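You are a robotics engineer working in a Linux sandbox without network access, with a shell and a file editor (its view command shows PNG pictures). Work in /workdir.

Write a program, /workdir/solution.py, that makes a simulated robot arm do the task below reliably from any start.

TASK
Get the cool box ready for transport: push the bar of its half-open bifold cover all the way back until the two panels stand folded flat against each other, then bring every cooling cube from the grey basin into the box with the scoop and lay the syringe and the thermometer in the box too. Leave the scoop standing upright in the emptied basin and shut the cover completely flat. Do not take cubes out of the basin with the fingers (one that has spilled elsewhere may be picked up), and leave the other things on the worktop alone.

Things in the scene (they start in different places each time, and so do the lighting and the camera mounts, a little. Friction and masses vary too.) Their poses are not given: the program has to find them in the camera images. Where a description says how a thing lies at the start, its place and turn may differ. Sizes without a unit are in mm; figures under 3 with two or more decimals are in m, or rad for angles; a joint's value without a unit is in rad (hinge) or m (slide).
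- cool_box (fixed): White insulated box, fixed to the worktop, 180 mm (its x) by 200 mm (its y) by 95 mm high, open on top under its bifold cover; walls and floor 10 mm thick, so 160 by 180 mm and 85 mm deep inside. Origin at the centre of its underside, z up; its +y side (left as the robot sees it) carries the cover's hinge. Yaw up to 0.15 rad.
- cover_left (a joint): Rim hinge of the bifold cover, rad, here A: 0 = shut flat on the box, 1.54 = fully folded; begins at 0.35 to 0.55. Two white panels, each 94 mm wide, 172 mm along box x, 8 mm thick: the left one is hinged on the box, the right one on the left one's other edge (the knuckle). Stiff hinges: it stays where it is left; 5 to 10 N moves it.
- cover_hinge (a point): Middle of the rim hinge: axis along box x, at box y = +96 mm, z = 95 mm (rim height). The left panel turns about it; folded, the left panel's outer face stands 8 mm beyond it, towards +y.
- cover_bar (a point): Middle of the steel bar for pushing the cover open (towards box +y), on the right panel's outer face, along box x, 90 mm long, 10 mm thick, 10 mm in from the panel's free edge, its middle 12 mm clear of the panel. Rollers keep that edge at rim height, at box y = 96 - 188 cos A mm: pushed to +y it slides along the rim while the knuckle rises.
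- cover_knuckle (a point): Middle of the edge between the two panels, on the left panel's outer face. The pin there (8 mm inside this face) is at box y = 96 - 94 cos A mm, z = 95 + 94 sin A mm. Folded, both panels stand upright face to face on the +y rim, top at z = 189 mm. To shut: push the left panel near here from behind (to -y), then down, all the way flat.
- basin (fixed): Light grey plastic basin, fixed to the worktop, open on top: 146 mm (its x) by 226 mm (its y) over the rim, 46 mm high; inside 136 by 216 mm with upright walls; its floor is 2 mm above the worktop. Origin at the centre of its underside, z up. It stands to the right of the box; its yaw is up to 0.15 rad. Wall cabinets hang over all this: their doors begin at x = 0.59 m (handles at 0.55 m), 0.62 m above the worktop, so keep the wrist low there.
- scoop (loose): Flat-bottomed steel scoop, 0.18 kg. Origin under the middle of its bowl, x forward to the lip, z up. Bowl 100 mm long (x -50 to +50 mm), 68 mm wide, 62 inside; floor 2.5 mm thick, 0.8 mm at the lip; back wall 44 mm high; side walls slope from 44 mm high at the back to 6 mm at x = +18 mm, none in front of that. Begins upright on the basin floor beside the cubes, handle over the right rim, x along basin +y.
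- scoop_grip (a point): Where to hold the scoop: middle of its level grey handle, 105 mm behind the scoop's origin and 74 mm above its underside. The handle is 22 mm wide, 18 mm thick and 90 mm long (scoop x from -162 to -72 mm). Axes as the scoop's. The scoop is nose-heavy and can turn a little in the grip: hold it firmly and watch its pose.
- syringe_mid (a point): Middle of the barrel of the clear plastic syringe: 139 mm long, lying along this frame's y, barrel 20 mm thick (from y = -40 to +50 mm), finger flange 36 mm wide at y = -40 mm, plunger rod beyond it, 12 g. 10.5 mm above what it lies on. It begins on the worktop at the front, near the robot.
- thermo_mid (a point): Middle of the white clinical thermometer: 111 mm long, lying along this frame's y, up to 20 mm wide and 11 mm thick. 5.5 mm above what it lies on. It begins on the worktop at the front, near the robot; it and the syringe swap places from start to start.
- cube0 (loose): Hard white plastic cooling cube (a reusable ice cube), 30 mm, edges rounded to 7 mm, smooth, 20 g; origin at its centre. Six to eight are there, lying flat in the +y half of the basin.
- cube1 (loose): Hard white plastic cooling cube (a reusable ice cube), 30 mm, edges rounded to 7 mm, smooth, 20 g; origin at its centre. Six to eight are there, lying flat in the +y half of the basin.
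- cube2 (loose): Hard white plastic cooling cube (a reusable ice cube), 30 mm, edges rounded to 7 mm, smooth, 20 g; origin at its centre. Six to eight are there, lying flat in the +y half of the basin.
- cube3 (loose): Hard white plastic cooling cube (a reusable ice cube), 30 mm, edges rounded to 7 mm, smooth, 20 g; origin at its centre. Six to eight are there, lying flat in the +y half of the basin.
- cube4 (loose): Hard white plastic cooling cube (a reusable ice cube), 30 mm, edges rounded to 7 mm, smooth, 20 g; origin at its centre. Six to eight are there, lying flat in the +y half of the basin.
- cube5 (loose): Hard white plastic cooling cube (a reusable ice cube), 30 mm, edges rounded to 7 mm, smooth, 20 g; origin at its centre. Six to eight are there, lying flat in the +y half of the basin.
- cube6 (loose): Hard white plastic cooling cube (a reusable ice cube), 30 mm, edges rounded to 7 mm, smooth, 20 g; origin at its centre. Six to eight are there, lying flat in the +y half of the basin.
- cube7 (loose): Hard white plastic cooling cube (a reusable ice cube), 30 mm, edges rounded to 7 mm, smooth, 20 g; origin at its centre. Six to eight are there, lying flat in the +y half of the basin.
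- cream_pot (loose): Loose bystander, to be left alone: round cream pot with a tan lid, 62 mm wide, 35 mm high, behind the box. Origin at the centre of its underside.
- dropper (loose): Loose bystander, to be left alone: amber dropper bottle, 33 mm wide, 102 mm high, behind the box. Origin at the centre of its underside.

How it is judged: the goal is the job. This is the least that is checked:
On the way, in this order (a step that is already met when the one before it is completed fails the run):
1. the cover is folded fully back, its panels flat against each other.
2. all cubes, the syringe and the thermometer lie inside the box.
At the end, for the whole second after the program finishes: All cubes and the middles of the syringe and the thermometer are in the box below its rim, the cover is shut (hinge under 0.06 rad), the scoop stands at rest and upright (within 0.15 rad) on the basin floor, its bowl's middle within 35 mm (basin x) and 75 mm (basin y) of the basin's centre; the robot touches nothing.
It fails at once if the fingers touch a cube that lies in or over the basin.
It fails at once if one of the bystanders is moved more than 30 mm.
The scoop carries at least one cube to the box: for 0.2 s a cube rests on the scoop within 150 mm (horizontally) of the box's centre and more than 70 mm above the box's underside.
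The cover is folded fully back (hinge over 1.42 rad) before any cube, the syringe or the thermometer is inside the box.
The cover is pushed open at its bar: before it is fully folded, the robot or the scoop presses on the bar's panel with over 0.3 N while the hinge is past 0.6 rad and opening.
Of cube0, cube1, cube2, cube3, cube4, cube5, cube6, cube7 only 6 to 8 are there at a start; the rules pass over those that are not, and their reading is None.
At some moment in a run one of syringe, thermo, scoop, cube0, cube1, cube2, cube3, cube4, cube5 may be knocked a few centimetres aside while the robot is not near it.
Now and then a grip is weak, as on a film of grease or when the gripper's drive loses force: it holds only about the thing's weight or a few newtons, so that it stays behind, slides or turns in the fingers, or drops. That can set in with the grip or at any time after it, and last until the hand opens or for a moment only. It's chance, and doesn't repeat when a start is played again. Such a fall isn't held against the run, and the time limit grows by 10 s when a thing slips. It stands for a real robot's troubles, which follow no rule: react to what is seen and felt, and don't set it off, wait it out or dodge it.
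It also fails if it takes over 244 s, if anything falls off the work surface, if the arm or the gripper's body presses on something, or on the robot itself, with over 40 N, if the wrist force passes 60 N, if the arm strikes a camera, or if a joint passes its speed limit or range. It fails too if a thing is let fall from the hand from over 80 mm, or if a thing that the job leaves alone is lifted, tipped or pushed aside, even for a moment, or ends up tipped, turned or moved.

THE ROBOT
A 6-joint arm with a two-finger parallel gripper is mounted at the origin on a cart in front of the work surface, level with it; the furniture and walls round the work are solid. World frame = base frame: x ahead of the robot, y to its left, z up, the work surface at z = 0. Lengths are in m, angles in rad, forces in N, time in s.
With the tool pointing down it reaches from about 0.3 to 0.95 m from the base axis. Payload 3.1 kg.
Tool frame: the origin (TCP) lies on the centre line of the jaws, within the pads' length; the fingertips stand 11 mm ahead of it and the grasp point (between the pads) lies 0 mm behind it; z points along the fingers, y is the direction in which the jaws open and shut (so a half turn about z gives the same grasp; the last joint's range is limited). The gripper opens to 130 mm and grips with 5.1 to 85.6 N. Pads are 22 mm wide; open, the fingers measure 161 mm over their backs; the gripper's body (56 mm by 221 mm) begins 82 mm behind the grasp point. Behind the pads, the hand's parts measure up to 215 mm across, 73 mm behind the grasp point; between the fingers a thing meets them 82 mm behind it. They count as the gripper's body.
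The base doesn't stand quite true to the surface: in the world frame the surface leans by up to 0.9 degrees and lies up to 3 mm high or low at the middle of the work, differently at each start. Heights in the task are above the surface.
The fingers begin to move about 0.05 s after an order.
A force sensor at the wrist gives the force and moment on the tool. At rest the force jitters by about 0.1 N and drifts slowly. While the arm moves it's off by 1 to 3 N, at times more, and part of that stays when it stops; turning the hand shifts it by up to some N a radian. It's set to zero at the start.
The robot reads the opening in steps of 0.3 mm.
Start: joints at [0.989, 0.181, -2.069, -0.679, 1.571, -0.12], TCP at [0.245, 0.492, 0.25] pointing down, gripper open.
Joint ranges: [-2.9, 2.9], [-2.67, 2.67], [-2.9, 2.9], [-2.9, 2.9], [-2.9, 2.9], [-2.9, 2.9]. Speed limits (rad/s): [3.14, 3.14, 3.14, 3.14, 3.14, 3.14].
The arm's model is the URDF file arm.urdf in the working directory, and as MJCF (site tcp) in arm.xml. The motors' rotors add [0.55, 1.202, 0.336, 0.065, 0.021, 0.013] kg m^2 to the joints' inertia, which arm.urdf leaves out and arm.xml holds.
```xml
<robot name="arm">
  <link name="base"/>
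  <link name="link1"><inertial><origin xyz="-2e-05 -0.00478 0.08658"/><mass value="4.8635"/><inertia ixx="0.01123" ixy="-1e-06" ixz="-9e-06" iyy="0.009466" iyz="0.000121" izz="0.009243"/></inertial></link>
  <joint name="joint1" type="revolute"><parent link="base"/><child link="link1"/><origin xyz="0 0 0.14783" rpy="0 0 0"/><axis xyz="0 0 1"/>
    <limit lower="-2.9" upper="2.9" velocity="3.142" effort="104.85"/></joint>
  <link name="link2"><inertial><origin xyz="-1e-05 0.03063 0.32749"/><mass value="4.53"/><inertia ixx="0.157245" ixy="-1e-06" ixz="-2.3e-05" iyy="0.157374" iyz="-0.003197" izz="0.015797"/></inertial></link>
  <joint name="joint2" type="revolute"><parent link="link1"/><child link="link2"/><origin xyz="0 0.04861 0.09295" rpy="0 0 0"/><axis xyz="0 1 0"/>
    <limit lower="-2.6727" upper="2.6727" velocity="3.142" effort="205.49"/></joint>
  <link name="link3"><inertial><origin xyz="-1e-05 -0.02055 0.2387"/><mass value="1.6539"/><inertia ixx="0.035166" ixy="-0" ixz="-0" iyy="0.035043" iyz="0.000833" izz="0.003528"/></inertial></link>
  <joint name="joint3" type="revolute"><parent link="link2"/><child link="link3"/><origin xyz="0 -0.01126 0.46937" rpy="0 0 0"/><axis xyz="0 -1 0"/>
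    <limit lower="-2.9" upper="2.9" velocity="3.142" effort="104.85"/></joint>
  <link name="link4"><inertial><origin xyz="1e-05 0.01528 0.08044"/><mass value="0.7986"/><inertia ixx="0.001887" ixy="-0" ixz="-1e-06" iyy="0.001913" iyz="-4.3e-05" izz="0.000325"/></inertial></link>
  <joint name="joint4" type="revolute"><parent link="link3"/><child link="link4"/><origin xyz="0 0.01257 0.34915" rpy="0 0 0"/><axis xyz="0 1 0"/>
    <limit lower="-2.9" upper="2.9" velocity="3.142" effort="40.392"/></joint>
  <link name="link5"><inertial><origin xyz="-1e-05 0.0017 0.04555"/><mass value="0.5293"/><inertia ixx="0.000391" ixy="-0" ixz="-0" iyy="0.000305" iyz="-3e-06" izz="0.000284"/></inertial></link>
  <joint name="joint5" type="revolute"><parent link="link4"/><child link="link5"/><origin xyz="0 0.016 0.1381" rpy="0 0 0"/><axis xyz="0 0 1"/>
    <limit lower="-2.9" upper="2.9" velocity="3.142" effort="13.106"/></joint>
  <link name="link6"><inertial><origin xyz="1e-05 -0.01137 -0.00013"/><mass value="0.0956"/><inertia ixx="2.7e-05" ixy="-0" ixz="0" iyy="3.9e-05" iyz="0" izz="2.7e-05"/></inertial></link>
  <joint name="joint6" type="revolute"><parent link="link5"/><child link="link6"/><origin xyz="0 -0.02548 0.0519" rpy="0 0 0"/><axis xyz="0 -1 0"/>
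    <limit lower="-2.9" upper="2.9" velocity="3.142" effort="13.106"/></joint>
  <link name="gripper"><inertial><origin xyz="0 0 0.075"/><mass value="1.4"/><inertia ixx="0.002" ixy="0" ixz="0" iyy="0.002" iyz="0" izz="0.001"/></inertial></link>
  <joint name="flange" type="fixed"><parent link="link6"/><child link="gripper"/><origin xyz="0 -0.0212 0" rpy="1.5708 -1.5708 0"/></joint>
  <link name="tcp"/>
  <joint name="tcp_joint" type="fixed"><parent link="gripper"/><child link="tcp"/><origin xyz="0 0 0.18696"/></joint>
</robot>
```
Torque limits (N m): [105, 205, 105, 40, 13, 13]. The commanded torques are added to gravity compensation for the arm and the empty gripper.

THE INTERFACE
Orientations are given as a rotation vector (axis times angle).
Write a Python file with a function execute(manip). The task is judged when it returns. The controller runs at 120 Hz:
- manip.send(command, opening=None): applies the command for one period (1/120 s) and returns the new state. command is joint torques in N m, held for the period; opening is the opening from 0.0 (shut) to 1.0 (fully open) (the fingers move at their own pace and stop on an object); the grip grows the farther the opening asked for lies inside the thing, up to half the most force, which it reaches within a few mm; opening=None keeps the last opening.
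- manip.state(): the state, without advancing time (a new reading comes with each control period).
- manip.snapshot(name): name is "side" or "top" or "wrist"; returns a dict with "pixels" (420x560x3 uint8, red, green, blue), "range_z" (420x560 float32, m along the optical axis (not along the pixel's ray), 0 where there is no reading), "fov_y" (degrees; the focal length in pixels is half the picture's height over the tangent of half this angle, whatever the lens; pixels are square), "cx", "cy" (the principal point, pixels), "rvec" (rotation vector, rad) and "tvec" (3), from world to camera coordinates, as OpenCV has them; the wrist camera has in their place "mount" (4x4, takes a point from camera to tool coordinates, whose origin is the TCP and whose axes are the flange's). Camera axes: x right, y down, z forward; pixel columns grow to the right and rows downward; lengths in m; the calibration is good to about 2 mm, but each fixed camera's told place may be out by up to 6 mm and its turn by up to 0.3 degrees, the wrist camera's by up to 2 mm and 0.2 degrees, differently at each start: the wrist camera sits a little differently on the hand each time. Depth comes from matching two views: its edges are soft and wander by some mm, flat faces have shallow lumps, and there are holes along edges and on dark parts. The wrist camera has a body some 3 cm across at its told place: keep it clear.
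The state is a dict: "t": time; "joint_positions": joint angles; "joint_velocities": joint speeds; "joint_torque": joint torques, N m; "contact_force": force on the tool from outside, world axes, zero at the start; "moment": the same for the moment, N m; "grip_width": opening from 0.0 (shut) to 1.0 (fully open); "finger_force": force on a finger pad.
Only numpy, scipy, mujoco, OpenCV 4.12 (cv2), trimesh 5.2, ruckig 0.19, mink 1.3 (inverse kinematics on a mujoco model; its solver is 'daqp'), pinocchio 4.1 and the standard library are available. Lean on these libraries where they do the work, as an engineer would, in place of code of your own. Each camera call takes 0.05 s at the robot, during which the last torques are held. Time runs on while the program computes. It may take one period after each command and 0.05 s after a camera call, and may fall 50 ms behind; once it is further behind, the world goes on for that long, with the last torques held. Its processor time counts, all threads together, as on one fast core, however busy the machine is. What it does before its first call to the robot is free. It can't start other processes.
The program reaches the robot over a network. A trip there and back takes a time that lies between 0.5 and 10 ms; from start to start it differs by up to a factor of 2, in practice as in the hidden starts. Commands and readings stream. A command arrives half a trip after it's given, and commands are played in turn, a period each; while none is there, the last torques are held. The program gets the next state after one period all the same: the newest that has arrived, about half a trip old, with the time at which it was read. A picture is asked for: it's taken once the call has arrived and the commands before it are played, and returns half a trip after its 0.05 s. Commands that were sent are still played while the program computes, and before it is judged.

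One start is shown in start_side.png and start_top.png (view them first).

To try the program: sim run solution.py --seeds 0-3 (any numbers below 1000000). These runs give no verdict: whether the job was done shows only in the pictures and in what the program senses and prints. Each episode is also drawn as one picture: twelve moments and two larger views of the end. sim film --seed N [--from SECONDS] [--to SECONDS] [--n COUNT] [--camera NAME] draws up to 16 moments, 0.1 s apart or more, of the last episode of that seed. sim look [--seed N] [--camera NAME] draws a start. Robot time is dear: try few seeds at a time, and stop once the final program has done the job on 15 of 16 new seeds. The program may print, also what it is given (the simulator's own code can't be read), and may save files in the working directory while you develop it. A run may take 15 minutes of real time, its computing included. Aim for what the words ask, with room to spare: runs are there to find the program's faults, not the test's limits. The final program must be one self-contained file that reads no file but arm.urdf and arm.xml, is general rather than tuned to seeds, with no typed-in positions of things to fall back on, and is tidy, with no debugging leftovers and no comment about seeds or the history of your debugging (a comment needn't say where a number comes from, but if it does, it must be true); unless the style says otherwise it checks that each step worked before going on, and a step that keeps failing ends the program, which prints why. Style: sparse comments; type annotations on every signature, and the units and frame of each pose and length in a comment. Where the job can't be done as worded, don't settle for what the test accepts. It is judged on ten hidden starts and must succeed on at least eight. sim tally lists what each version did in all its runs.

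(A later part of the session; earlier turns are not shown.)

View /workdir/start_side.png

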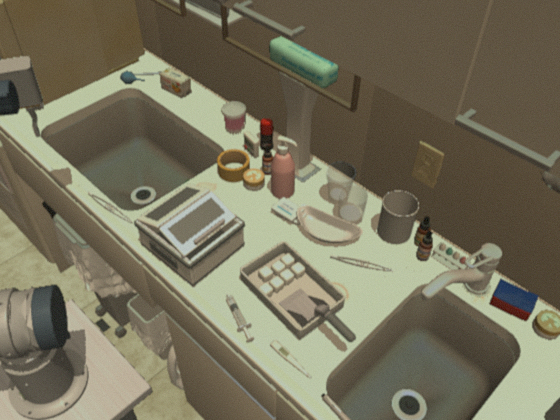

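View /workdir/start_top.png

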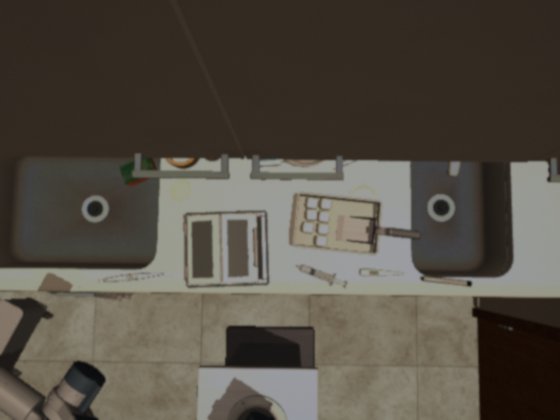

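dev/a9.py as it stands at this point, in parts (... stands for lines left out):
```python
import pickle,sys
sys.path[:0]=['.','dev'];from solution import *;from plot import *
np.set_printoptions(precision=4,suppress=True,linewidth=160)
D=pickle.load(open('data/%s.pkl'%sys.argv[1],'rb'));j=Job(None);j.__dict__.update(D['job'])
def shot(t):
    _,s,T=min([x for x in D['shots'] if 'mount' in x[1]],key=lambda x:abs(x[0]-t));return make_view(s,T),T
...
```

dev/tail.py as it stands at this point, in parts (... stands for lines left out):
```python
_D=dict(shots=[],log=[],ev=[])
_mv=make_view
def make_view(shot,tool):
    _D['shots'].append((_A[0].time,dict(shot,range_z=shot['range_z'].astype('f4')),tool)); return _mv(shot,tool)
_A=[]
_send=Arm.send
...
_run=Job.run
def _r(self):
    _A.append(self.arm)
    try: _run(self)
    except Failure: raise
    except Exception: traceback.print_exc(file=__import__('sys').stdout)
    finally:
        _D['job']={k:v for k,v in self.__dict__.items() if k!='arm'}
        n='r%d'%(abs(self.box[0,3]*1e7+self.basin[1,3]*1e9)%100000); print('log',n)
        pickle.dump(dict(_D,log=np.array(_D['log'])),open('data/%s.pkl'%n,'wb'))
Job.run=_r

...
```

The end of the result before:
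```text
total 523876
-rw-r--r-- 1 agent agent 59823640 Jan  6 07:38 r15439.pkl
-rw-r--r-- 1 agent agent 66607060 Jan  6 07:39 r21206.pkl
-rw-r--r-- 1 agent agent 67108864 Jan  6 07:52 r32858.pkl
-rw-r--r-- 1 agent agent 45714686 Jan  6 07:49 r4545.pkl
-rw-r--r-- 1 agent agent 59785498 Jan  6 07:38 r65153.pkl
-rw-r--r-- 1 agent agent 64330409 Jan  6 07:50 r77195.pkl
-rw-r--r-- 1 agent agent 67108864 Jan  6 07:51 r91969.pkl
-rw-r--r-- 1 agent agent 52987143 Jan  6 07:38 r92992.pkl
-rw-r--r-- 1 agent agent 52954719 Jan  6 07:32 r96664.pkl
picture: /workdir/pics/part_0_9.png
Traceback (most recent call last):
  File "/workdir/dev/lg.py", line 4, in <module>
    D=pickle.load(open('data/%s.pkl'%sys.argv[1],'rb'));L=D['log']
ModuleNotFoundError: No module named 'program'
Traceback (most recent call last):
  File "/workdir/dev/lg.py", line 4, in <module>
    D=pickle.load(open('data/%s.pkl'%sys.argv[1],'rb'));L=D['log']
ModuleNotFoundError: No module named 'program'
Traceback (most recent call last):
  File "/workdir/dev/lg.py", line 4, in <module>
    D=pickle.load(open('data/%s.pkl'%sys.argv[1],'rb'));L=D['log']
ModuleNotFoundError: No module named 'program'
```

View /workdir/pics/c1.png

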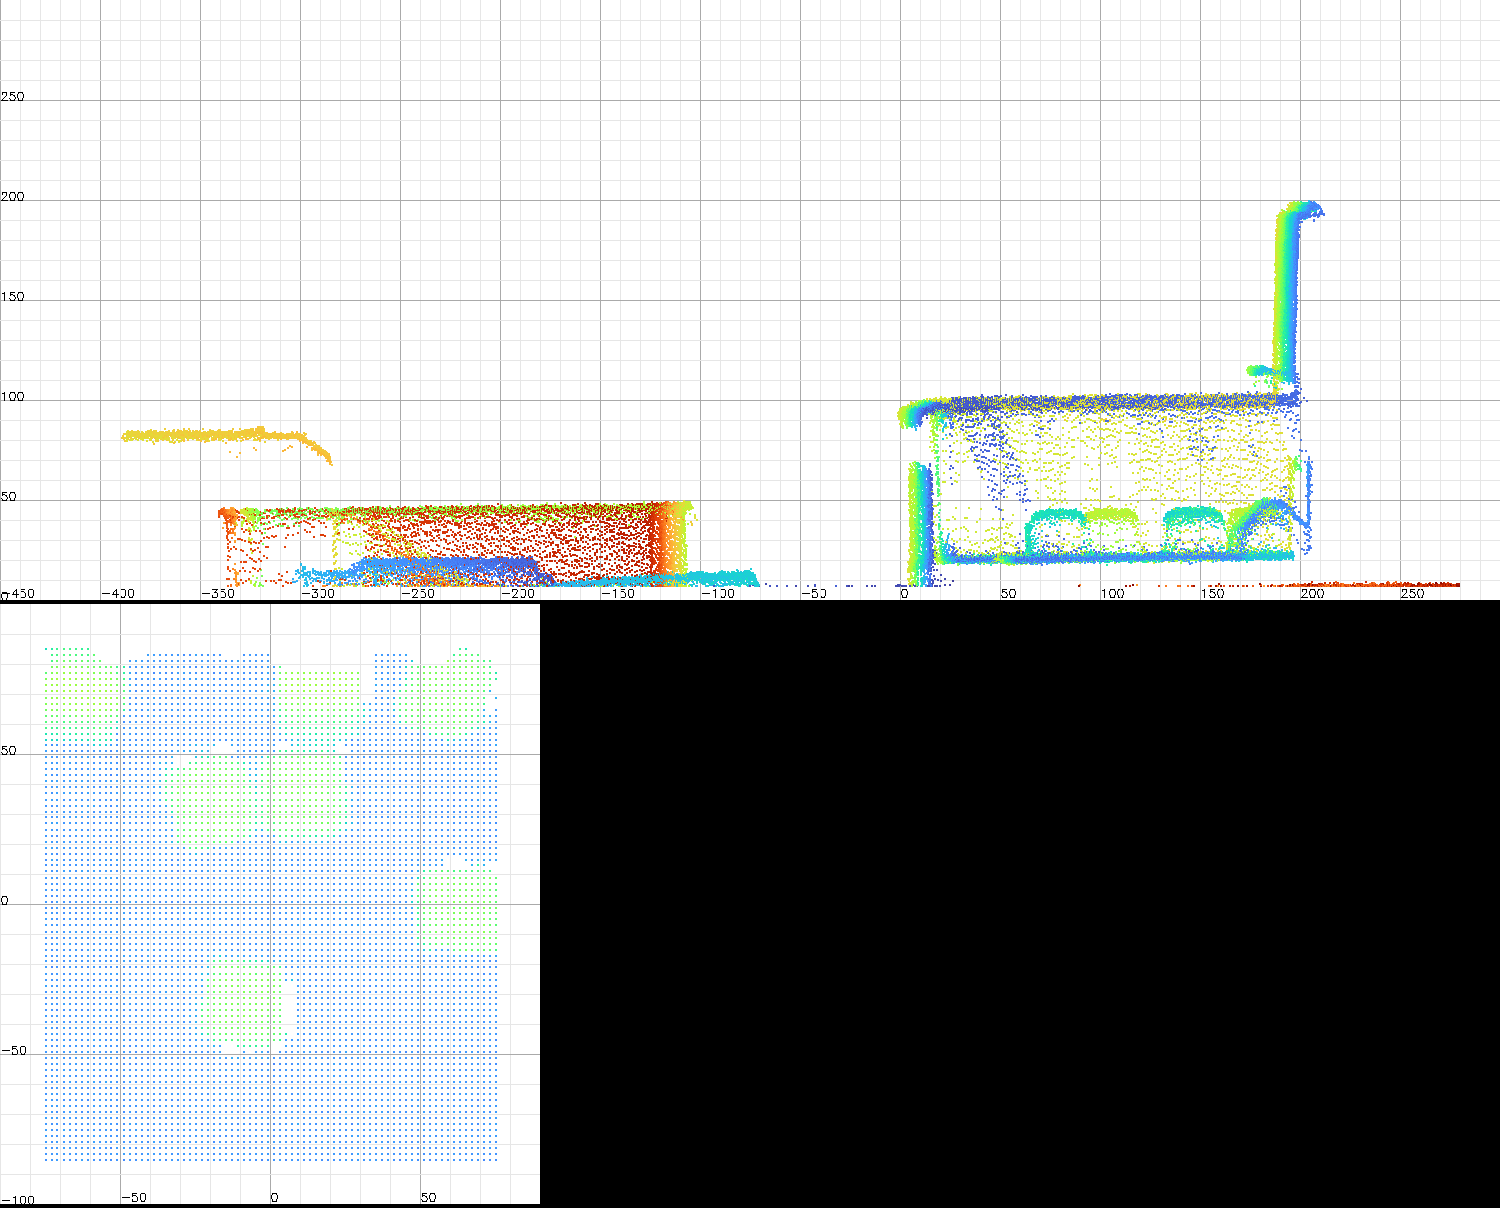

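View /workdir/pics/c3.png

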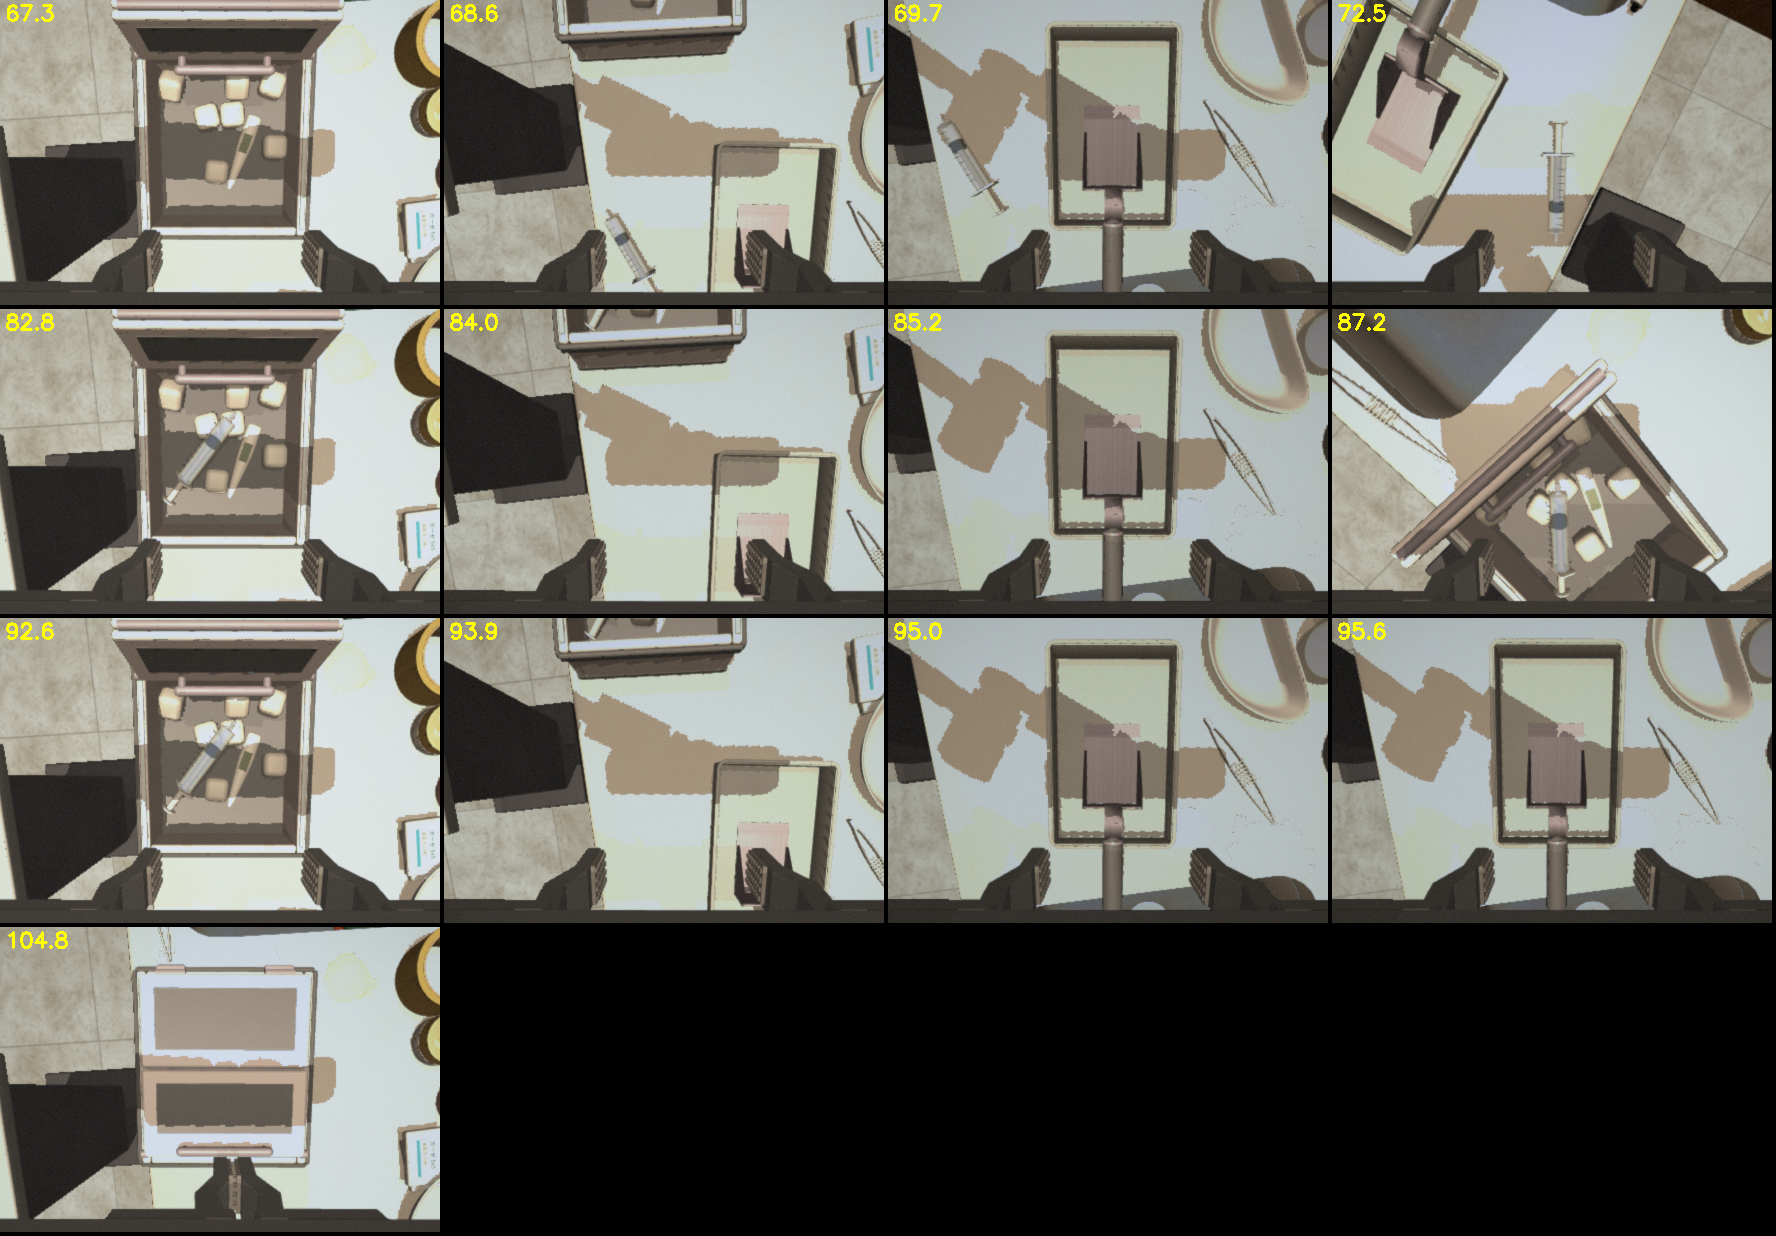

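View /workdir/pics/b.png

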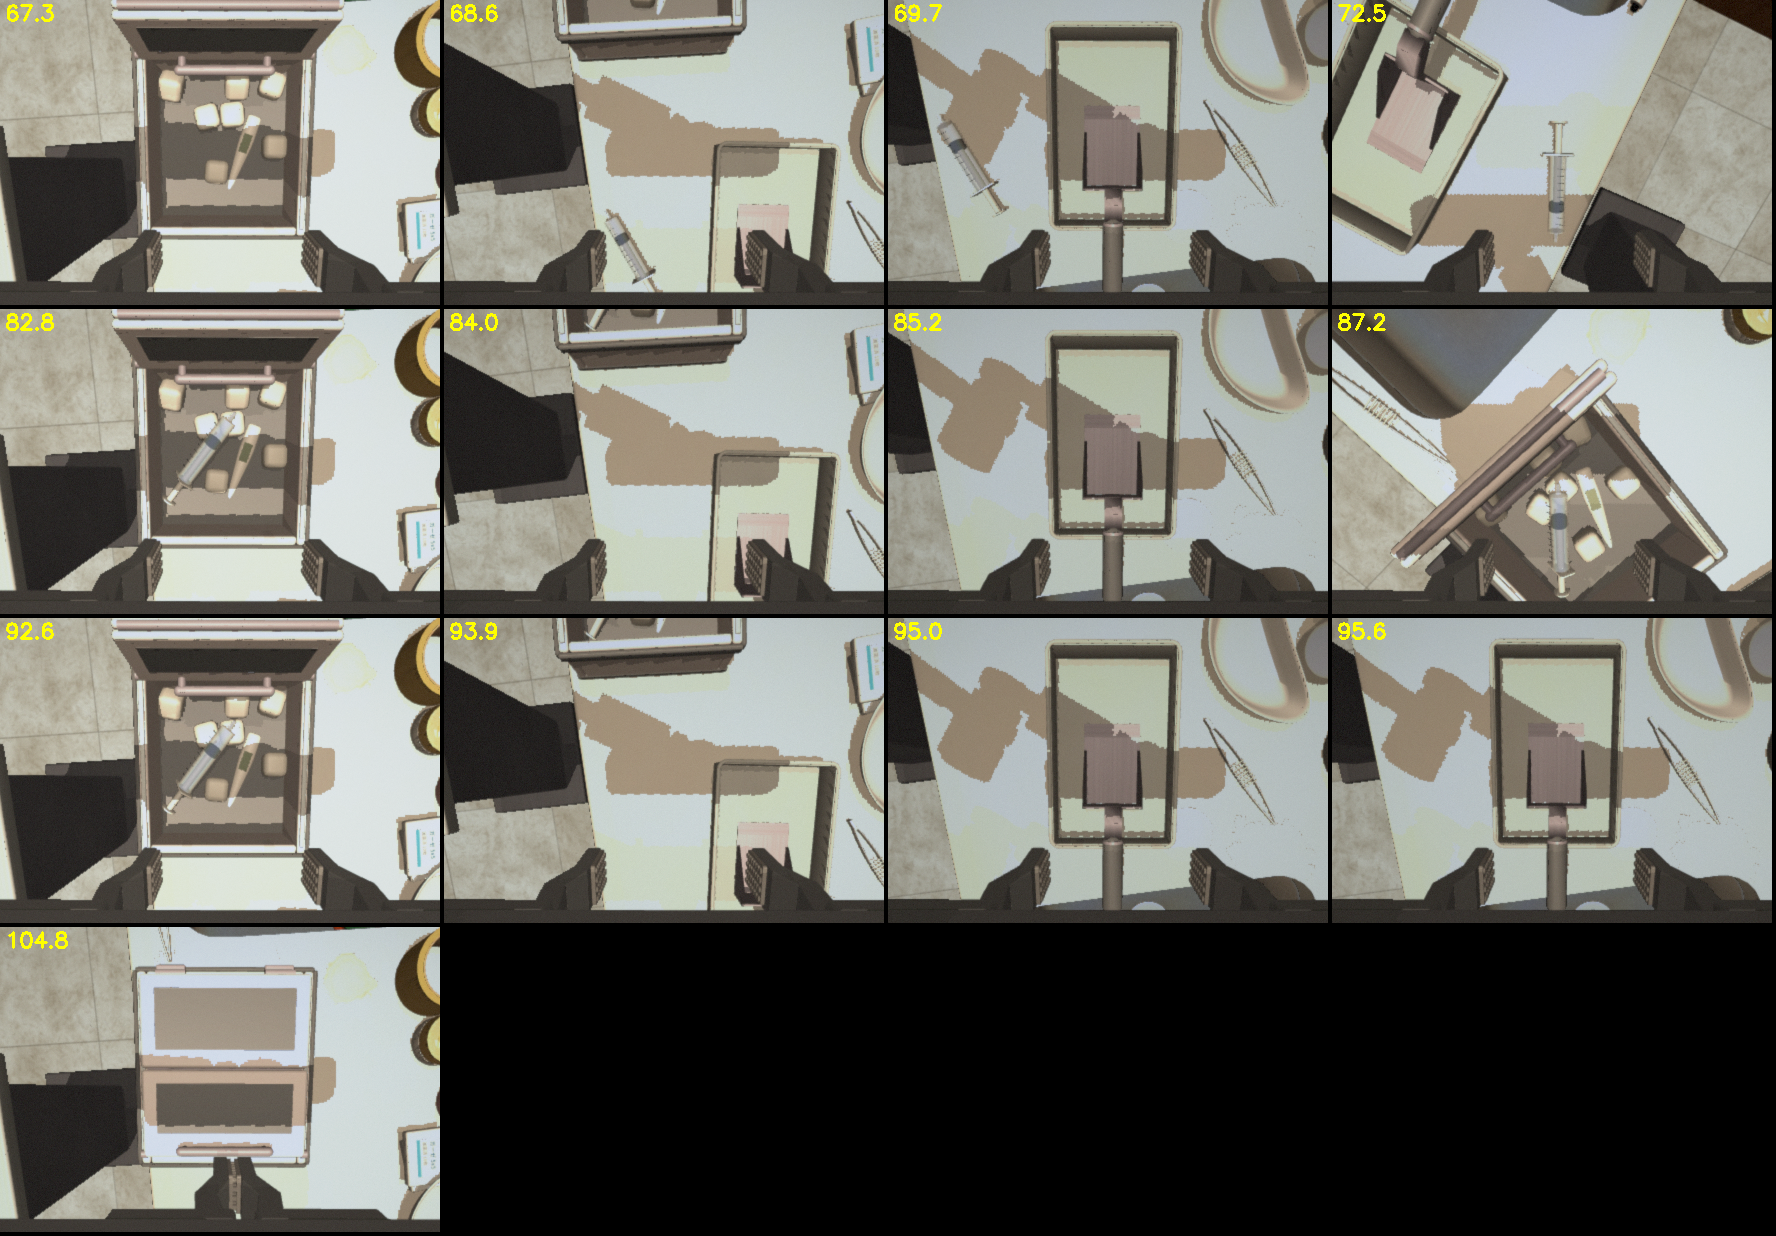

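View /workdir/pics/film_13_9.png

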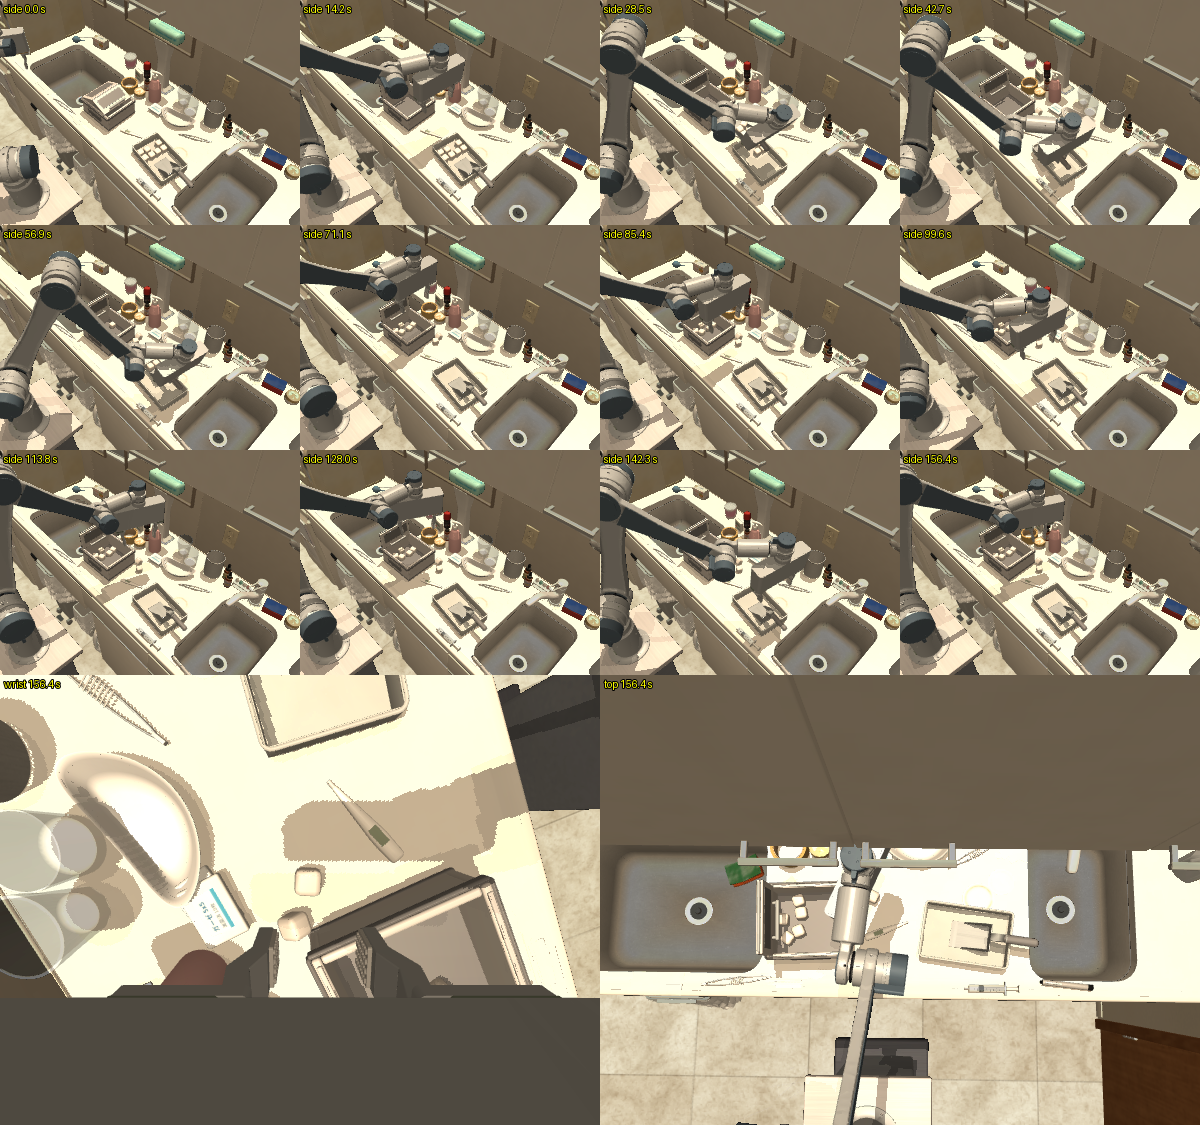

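```bash
cd /workdir; rm pics/c?.png pics/a.png pics/b.png data/r32858.pkl data/r91969.pkl; cat > dev/load.py <<'E'
import pickle,sys,gzip,numpy as np
sys.path[:0]=['.','dev']
import solution; sys.modules['program']=solution
def load(n):
    import os,cv2
    if os.path.exists('data/%s.pkl'%n): return pickle.load(open('data/%s.pkl'%n,'rb'))
    D=pickle.load(open('data/%s.pk2'%n,'rb'))
    for t,s,T in D['shots']: s['pixels']=cv2.imdecode(s['pixels'],1);s['range_z']=cv2.imdecode(s['range_z'],-1).astype('f4')/1e4
    return D
E
sed -i "s/^D=pickle.load(open('data\/%s.pkl'%sys.argv\[1\],'rb'))/from load import load;D=load(sys.argv[1])/" dev/lg.py dev/a9.py
python - <<'E'
s=open('/workdir/dev/tail.py').read()
s=s.replace("dict(shot,range_z=shot['range_z'].astype('f4'))","dict(shot)").replace("pickle.dump(dict(_D,log=np.array(_D['log'])),open('data/%s.pkl'%n,'wb'))","pickle.dump(dict(_D,log=np.array(_D['log']),shots=[(t,dict(s,pixels=cv2.imencode('.jpg',s['pixels'])[1],range_z=cv2.imencode('.png',np.clip(s['range_z']*1e4+.5,0,65000).astype('u2'))[1]),T) for t,s,T in _D['shots']]),open('data/%s.pk2'%n,'wb'))")
s=s.replace("    try: _run(self)\n    except Failure: raise\n","    try: _run(self); self.arm.rest()\n    except Failure: self.arm.watch=None; self.arm.brake(); self.arm.rest(); traceback.print_exc(limit=-5,file=__import__('sys').stdout); raise\n")
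open('/workdir/dev/tail.py','w').write(s)
E
python dev/lg.py r77195 27 56 | grep -v check_; cp pics/b.png pics/c2.png;  python dev/lg.py r77195 76 86 ; cp pics/a.png pics/c1.png; cp pics/b.png pics/c3.png; python dev/lg.py r4545 28 60
```

View /workdir/pics/c2.png

View /workdir/pics/c1.png

View /workdir/pics/c3.png

View /workdir/pics/b.png

```text
dig               20.9   27.7 (array([ 0.01 , -0.009,  0.002]), array([1.43 , 0.431, 0.77 ])) [{'lane': np.float64(-0.032), 'start': np.float64(-0.003999999999999934), 'behind': [(np.float64(-0.108), 0.046)], 'flattest': 0.09}]
pour              27.7   31.1 (array([ 0.01 , -0.009,  0.002]), array([1.43 , 0.431, 0.77 ])) 
set_scoop_down    36.1   39.8  
recover_scoop     31.1   39.8  
take_scoop        39.8   44.9 (array([ 0.004, -0.006, -0.007]), array([24.477,  0.487,  4.981])) 
set_scoop_down    47.0   49.6  
recover_scoop     44.9   49.6  
take_scoop        49.6   54.7 (array([ 0.004, -0.008,  0.011]), array([-0.462, -0.617, -0.104])) 
pick              78.8   85.2  [{'name': 'thermometer', 'middle': array([ 0.395, -0.162,  0.011]), 'yaw': 1.1225197237946034, 'slope': 0.0, 'ends': array([-0.071,  0.048]), 'width': 0.02, 'thickness': 0.011}]
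check_scoop       32.5   32.9 (array([-0.004, -0.015,  0.015]), array([ 1.248, -2.552, -0.021])) 
dig               26.8   32.9 (array([-0.004, -0.015,  0.015]), array([ 1.248, -2.552, -0.021])) [{'lane': np.float64(0.032), 'start': np.float64(0.02400000000000009), 'behind': [(np.float64(-0.108), 0.046)], 'flattest': 0.09}]
pour              32.9   33.1 (array([-0.004, -0.015,  0.015]), array([ 1.248, -2.552, -0.021])) 
recover_scoop     33.1   34.5  
check_scoop       39.3   39.6 (array([-0.004, -0.12 ,  0.008]), array([ 1.064, -2.178,  0.691])) 
take_scoop        34.5   39.6 (array([-0.004, -0.12 ,  0.008]), array([ 1.064, -2.178,  0.691])) 
check_scoop       40.3   40.6 (array([-0.001, -0.129, -0.004]), array([ 1.145, -0.959,  0.371])) 
check_scoop       41.2   41.5 (array([-0.006, -0.13 ,  0.007]), array([ 1.018, -2.291,  0.187])) 
check_scoop       42.2   42.6 (array([-0.001, -0.126,  0.002]), array([ 1.042, -1.537,  0.889])) 
check_scoop       48.0   48.3 (array([-0.004, -0.19 ,  0.003]), array([-0.043, -1.616,  1.166])) 
dig               41.5   48.3 (array([-0.004, -0.19 ,  0.003]), array([-0.043, -1.616,  1.166])) [{'lane': np.float64(-0.032), 'start': np.float64(-0.003999999999999934), 'behind': [(np.float64(-0.108), 0.046)], 'flattest': 0.09}]
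check_scoop       52.8   53.1 (array([-0.   , -0.209, -0.006]), array([ 0.519, -0.741,  0.821])) 
pour              48.3   53.1 (array([-0.   , -0.209, -0.006]), array([ 0.519, -0.741,  0.821])) 
check_scoop       54.7   55.0 (array([ 0.002, -0.213, -0.005]), array([ 0.485, -0.678,  0.499])) 
check_scoop       55.6   55.9 (array([ 0.001, -0.212,  0.   ]), array([ 0.486, -1.057,  0.708])) 
check_scoop       56.7   57.0 (array([ 0.003, -0.208, -0.002]), array([ 0.372, -1.457,  1.186])) 
dig               55.9   59.6 (array([ 0.003, -0.208, -0.002]), array([ 0.372, -1.457,  1.186])) [{'lane': np.float64(0.032), 'start': np.float64(-0.03199999999999996), 'behind': [(np.float64(-0.108), 0.046)], 'flattest': 0.09}]
```

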